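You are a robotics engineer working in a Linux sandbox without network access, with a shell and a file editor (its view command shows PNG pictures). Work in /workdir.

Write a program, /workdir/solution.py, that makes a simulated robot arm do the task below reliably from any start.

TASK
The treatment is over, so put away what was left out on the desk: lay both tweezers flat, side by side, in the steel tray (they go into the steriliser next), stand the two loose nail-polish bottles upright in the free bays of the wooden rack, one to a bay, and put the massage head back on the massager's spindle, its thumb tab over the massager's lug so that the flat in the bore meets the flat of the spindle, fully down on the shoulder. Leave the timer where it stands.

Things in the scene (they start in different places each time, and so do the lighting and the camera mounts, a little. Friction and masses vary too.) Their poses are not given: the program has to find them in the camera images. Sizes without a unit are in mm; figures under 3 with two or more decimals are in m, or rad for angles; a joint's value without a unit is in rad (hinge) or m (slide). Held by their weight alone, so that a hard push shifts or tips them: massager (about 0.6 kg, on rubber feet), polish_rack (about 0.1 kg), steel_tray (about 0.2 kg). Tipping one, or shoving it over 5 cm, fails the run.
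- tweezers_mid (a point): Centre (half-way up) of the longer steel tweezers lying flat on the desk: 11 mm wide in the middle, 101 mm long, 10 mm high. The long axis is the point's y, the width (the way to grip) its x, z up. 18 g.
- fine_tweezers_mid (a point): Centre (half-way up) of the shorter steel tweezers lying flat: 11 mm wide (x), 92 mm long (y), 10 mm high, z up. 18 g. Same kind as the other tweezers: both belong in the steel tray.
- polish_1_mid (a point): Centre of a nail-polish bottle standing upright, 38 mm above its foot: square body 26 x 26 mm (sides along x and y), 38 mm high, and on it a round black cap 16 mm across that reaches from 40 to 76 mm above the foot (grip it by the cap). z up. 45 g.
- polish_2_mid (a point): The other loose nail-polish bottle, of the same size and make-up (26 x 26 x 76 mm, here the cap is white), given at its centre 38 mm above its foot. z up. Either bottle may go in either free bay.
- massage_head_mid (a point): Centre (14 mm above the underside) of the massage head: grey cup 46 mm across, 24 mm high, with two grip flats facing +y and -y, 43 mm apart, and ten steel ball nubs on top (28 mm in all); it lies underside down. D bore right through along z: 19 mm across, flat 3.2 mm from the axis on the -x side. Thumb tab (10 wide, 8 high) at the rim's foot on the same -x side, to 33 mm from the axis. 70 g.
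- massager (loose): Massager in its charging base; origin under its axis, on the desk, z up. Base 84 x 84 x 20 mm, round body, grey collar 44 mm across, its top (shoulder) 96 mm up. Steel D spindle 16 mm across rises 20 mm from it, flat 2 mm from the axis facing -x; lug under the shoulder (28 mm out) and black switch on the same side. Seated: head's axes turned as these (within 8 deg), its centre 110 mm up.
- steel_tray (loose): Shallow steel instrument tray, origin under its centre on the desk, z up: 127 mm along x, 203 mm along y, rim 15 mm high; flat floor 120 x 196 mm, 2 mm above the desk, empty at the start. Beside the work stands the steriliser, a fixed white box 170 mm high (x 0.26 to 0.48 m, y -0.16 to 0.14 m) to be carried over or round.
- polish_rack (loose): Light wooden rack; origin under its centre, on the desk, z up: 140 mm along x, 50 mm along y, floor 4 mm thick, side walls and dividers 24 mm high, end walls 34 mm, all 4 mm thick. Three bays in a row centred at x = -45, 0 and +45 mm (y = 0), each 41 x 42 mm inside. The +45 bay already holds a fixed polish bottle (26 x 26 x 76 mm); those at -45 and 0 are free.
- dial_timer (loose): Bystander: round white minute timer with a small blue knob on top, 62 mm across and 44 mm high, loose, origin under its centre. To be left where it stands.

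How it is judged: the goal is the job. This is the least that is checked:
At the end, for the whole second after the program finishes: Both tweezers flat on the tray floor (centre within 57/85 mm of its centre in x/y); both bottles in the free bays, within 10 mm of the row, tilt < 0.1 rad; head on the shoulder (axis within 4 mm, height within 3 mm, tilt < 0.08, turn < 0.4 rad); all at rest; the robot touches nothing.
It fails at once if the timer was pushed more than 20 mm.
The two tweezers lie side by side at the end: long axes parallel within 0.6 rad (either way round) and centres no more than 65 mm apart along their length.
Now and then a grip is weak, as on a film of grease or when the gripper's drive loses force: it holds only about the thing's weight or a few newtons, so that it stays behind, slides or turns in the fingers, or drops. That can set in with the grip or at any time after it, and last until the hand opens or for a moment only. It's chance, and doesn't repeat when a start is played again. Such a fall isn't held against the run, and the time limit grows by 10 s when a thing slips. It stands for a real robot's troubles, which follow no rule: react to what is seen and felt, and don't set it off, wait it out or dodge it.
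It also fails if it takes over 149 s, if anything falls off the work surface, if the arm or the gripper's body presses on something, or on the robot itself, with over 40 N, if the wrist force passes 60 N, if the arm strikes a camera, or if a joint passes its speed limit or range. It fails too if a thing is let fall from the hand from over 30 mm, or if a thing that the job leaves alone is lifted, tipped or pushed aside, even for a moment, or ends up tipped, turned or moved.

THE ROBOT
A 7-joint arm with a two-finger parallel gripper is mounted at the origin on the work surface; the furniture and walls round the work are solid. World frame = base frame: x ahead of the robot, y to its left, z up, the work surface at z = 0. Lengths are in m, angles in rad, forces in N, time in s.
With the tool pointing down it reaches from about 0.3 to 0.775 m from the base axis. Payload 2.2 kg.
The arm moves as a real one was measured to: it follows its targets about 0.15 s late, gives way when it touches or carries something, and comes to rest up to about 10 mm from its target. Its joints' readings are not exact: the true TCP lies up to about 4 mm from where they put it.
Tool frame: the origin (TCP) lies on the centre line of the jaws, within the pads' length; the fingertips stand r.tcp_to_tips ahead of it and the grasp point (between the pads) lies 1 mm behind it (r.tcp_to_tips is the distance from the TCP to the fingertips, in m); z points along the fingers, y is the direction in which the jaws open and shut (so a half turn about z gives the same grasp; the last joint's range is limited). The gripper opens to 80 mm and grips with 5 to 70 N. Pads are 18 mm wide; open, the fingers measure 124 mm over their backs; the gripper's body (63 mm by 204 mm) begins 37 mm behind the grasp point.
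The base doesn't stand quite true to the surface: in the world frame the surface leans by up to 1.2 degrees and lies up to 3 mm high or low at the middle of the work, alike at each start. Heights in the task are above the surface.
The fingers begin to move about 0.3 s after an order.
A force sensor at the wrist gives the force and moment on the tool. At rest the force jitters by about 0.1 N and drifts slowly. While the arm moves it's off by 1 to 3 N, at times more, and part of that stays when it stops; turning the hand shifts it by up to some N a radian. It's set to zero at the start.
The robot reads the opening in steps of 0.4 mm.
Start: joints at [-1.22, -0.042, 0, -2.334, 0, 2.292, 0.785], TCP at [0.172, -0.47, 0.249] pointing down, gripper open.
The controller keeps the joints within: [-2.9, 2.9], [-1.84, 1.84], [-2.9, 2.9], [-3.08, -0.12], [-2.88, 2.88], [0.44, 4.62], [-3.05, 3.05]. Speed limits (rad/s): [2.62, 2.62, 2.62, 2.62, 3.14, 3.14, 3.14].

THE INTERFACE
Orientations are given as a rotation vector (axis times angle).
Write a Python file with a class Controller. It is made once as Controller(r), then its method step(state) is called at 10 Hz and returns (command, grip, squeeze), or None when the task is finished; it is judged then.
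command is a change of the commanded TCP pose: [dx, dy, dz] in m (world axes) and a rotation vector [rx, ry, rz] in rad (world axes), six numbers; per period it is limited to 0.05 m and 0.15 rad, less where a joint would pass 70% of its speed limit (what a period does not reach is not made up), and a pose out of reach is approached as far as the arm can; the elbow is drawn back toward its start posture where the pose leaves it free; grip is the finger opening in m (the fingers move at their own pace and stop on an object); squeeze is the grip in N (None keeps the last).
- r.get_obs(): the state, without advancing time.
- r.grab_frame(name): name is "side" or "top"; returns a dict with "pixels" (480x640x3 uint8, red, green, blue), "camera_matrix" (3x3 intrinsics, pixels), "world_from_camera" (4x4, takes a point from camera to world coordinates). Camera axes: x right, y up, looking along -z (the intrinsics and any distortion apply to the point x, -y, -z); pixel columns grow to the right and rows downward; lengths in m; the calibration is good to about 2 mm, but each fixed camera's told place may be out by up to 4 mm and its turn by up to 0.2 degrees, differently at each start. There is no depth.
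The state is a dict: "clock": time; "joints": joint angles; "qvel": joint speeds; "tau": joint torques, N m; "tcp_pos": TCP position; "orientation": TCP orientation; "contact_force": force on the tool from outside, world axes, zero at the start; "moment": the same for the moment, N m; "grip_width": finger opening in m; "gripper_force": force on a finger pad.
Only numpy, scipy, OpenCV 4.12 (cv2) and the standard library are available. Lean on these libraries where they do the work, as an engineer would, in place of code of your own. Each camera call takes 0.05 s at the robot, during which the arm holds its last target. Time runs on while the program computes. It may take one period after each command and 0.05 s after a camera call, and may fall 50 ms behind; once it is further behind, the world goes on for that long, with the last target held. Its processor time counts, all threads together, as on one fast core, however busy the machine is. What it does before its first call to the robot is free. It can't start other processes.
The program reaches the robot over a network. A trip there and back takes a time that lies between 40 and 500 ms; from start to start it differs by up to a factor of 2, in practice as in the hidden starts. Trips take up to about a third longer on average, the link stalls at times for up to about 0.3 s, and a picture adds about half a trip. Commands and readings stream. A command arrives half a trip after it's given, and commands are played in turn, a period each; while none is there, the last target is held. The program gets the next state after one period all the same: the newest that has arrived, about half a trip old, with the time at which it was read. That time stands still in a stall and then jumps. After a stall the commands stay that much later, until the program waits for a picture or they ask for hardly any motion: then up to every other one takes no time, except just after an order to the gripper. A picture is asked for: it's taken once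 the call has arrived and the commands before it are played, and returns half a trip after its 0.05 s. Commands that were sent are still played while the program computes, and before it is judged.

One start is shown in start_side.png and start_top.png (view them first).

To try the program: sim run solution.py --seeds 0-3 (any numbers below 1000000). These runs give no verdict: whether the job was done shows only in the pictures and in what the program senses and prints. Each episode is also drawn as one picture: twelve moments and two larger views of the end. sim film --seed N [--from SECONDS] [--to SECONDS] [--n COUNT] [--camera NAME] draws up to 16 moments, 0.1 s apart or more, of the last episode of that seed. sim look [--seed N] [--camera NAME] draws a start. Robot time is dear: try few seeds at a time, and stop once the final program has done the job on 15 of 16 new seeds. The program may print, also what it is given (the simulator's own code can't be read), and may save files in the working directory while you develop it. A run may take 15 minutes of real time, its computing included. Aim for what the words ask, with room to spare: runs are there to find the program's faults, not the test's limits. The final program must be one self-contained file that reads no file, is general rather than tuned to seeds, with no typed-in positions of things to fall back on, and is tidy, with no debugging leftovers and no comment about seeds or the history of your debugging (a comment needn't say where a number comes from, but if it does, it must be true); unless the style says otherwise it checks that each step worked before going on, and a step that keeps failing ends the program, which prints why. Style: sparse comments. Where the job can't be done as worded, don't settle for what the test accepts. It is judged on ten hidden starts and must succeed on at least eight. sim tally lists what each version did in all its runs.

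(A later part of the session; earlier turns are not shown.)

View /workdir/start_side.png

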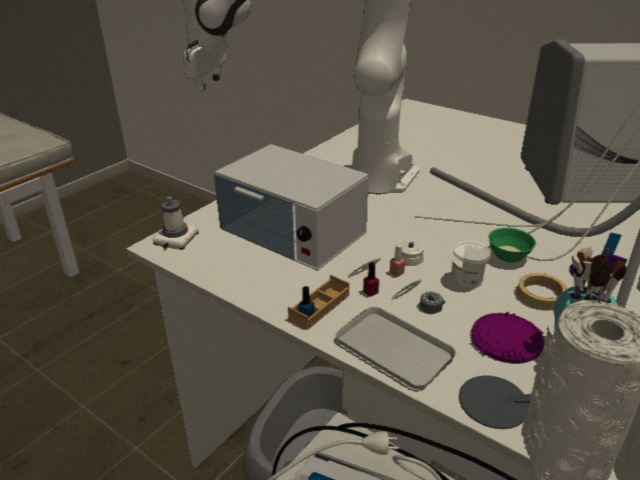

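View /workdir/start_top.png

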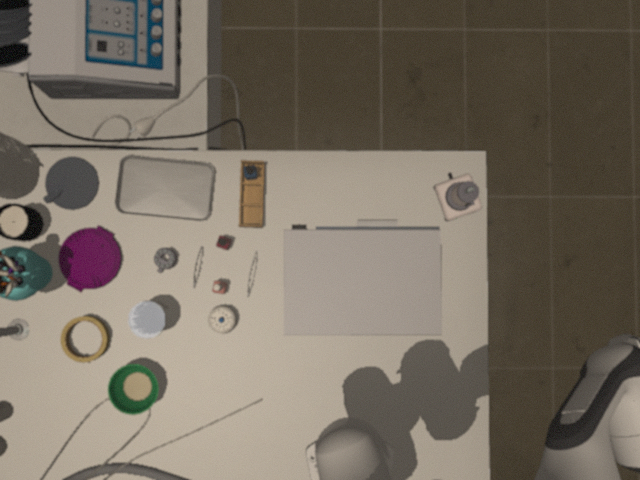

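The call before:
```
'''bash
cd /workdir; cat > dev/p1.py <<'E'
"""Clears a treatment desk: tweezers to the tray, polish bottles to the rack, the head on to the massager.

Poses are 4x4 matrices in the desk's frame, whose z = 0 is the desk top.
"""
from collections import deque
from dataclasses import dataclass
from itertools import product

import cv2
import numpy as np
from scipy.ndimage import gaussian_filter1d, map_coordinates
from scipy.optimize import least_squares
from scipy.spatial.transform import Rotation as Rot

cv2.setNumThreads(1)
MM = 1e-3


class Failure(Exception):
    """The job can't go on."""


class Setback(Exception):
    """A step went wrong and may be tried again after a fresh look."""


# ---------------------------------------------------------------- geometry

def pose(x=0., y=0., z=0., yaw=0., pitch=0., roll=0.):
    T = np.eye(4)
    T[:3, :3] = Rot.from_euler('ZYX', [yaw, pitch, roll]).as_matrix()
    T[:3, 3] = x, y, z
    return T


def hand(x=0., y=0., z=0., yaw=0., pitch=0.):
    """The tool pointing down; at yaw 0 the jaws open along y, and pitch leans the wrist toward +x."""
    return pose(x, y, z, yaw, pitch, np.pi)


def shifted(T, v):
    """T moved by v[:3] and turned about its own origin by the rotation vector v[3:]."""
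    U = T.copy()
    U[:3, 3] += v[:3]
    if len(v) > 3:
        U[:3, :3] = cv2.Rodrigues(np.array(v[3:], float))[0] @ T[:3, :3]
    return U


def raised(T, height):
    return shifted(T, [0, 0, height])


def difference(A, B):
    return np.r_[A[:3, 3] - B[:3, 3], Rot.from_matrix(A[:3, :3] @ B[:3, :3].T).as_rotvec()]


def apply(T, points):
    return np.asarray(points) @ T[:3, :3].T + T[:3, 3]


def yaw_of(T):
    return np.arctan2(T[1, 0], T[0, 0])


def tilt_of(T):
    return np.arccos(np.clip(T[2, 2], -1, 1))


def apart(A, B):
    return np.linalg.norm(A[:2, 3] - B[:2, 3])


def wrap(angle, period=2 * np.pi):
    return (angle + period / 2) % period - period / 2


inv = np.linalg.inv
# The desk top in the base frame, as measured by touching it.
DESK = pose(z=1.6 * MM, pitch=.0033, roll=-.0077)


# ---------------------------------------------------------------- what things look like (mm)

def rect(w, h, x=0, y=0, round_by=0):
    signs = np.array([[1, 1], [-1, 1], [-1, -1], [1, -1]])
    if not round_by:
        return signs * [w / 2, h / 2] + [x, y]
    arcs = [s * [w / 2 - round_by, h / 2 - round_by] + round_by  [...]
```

```text
2 1.2643101215362549 [(array([0.399, 0.328]), 0.095), (array([0.396, 0.208]), 0.084), (array([0.42 , 0.214]), 0.061), (array([0.429, 0.499]), 0.055)]
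    rack [0.554 0.209 0.   ] -0.065
    massager [ 0.531 -0.235  0.   ] -0.353
    tray [0.551 0.396 0.   ] -0.099
    timer [0.287 0.258 0.   ] 0.0
    head [0.399 0.389 0.   ] -0.179
    bottle [0.358 0.274 0.   ] -0.232
    bottle [0.455 0.27  0.   ] 0.056
    tweezers [0.398 0.329 0.   ] -1.621
    tweezers [0.396 0.209 0.   ] -1.381
timer [0.286 0.259 0.   ]
head 0.0124 3.8 1.96 0.0 0.046 0.068 0.01 route 37 0.21 0.02
bottle 0.0128 0.28 0.55 0.0 0.016 0.04 0.01 route 20 0.17 0.01
bottle 0.0138 0.18 0.84 0.0 0.016 0.04 0.01 route 14 0.13 0.01
tweezers 0.0165 2.28 -0.05 0.0 0.011 0.032 0.0 route 27 0.07 0.01
  7.1 s    push room 0.0025
push [array([0.396, 0.184, 0.013]), array([0.396, 0.202, 0.012]), array([0.396, 0.235, 0.012])] 0.024 0.05
tweezers 0.0085 2.69 0.0 0.0 0.011 0.048 0.01 route 27 0.07 0.01
3 1.0726091861724854 [(array([0.396, 0.331]), 0.081), (array([0.393, 0.211]), 0.063), (array([0.372, 0.334]), 0.052), (array([0.267, 0.526]), 0.051)]
    rack [0.544 0.204 0.   ] 0.017
    massager [ 0.554 -0.244  0.   ] -0.271
    tray [0.547 0.392 0.   ] 0.019
    timer [0.284 0.263 0.   ] 0.0
    head [0.409 0.389 0.   ] 0.396
    bottle [0.449 0.268 0.   ] -0.395
    bottle [0.365 0.267 0.   ] 0.167
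    tweezers [0.396 0.331 0.   ] 1.488
    tweezers [0.394 0.21  0.   ] 1.382
timer [0.284 0.264 0.001]
head 0.0109 3.5 1.02 0.0 0.046 0.068 0.01 route 37 0.21 0.02
bottle 0.0128 0.62 0.39 0.0 0.016 0.04 0.01 route 16 0.15 0.01
bottle 0.0138 0.28 0.95 0.0 0.016 0.04 0.01 route 17 0.15 0.01
tweezers 0.0165 2.51 -0.08 0.0 0.011 0.032 0.0 route 29 0.07 0.01
  6.8 s    push room 0.0019
push [array([0.386, 0.185, 0.013]), array([0.386, 0.203, 0.012]), array([0.386, 0.236, 0.012])] 0.024 0.05
tweezers 0.0081 2.38 0.0 0.0 0.011 0.032 0.01 route 28 0.07 0.01
5 1.0584609508514404 [(array([0.393, 0.331]), 0.079), (array([0.405, 0.214]), 0.069), (array([0.27 , 0.529]), 0.05), (array([0.369, 0.334]), 0.049)]
    rack [ 0.519 -0.228  0.   ] -0.053
    massager [0.543 0.204 0.   ] -0.37
    tray [0.562 0.415 0.   ] -0.054
    timer [0.285 0.269 0.   ] 0.0
    head [0.454 0.267 0.   ] 0.183
    bottle [0.398 0.391 0.   ] 0.354
    bottle [0.355 0.275 0.   ] 0.052
    tweezers [0.393 0.332 0.   ] -1.606
    tweezers [0.404 0.213 0.   ] -1.534
timer [0.285 0.27  0.001]
head 0.0084 4.35 2.32 0.0 0.046 0.068 0.01 route 16 0.17 0.01
bottle 0.0131 1.27 0.09 0.0 0.016 0.04 0.01 route 39 0.25 0.02
bottle 0.013 1.64 -0.73 0.0 0.016 0.04 0.01 route 34 0.25 0.02
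tweezers 0.0165 2.33 -0.04 0.0 0.011 0.032 0.0 route 28 0.07 0.01
  6.8 s    push room 0.0025
push [array([0.405, 0.192, 0.013]), array([0.404, 0.21 , 0.012]), array([0.403, 0.238, 0.012])] 0.024 0.05
tweezers 0.0098 2.28 0.0 0.0 0.011 0.032 0.01 route 30 0.11 0.01
6 1.0292444229125977 [(array([0.384, 0.334]), 0.082), (array([0.402, 0.214]), 0.057), (array([0.27 , 0.529]), 0.048), (array([0.285, 0.385]), 0.044)]
    rack [ 0.551 -0.243  0.   ] 0.077
    massager [0.562 0.207 0.   ] -0.135
    tray [0.557 0.398 0.   ] -0.03
    timer [0.286 0.274 0.   ] 0.0
    head [0.449 0.266 0.   ] 0.25
    bottle [0.404 0.391 0.   ] -0.327
    bottle [0.352 0.266 0.   ] -0.051
    tweezers [0.386 0.334 0.   ] -1.519
    tweezers [0.403 0.213 0.   ] 1.39
timer [0.286 0.275 0.   ]
head 0.0087 1.08 0.25 0.0 0.043 0.066 0.01 route 17 0.17 0.01
bottle 0.0211 1.54 -0.59 0.0 0.016 0.04 0.01 route 40 0.25 0.02
bottle 0.018 1.39 -0.57 0.0 0.016 0.04 0.01 route 35 0.25 0.02
tweezers 0.0165 2.23 0.05 0.0 0.011 0.032 0.0 route 27 0.07 0.01
  6.7 s    push room 0.0025
push [array([0.399, 0.193, 0.013]), array([0.403, 0.21 , 0.012]), array([0.408, 0.238, 0.012])] 0.024 0.05
tweezers 0.0096 2.31 0.0 0.0 0.011 0.032 0.01 route 29 0.09 0.01
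9 1.1970386505126953 [(array([0.396, 0.328]), 0.091), (array([0.399, 0.214]), 0.063), (array([0.276, 0.532]), 0.048), (array([0.42 , 0.325]), 0.046)]
    rack [ 0.517 -0.238  0.   ] -0.077
    massager [0.555 0.211 0.   ] 0.336
    tray [0.562 0.394 0.   ] 0.065
    timer [0.284 0.246 0.   ] 0.0
    head [0.398 0.39  0.   ] 0.391
    bottle [0.452 0.271 0.   ] 0.359
    bottle [0.362 0.276 0.   ] 0.034
    tweezers [0.397 0.327 0.   ] 1.484
    tweezers [0.399 0.214 0.   ] 1.504
timer [0.284 0.248 0.002]
head 0.0124 2.79 1.01 0.0 0.046 0.068 0.01 route 20 0.17 0.01
bottle 0.0154 1.31 0.1 0.0 0.016 0.04 0.01 route 34 0.25 0.02
bottle 0.0138 1.67 -0.75 0.0 0.016 0.04 0.01 route 34 0.25 0.02
tweezers 0.0165 2.58 -0.09 0.0 0.011 0.032 0.0 route 30 0.07 0.01
  7.0 s    push room 0.0025
push [array([0.398, 0.193, 0.013]), array([0.399, 0.211, 0.012]), array([0.401, 0.239, 0.012])] 0.024 0.05
tweezers 0.01 2.45 0.0 0.0 0.011 0.032 0.01 route 31 0.11 0.01
```

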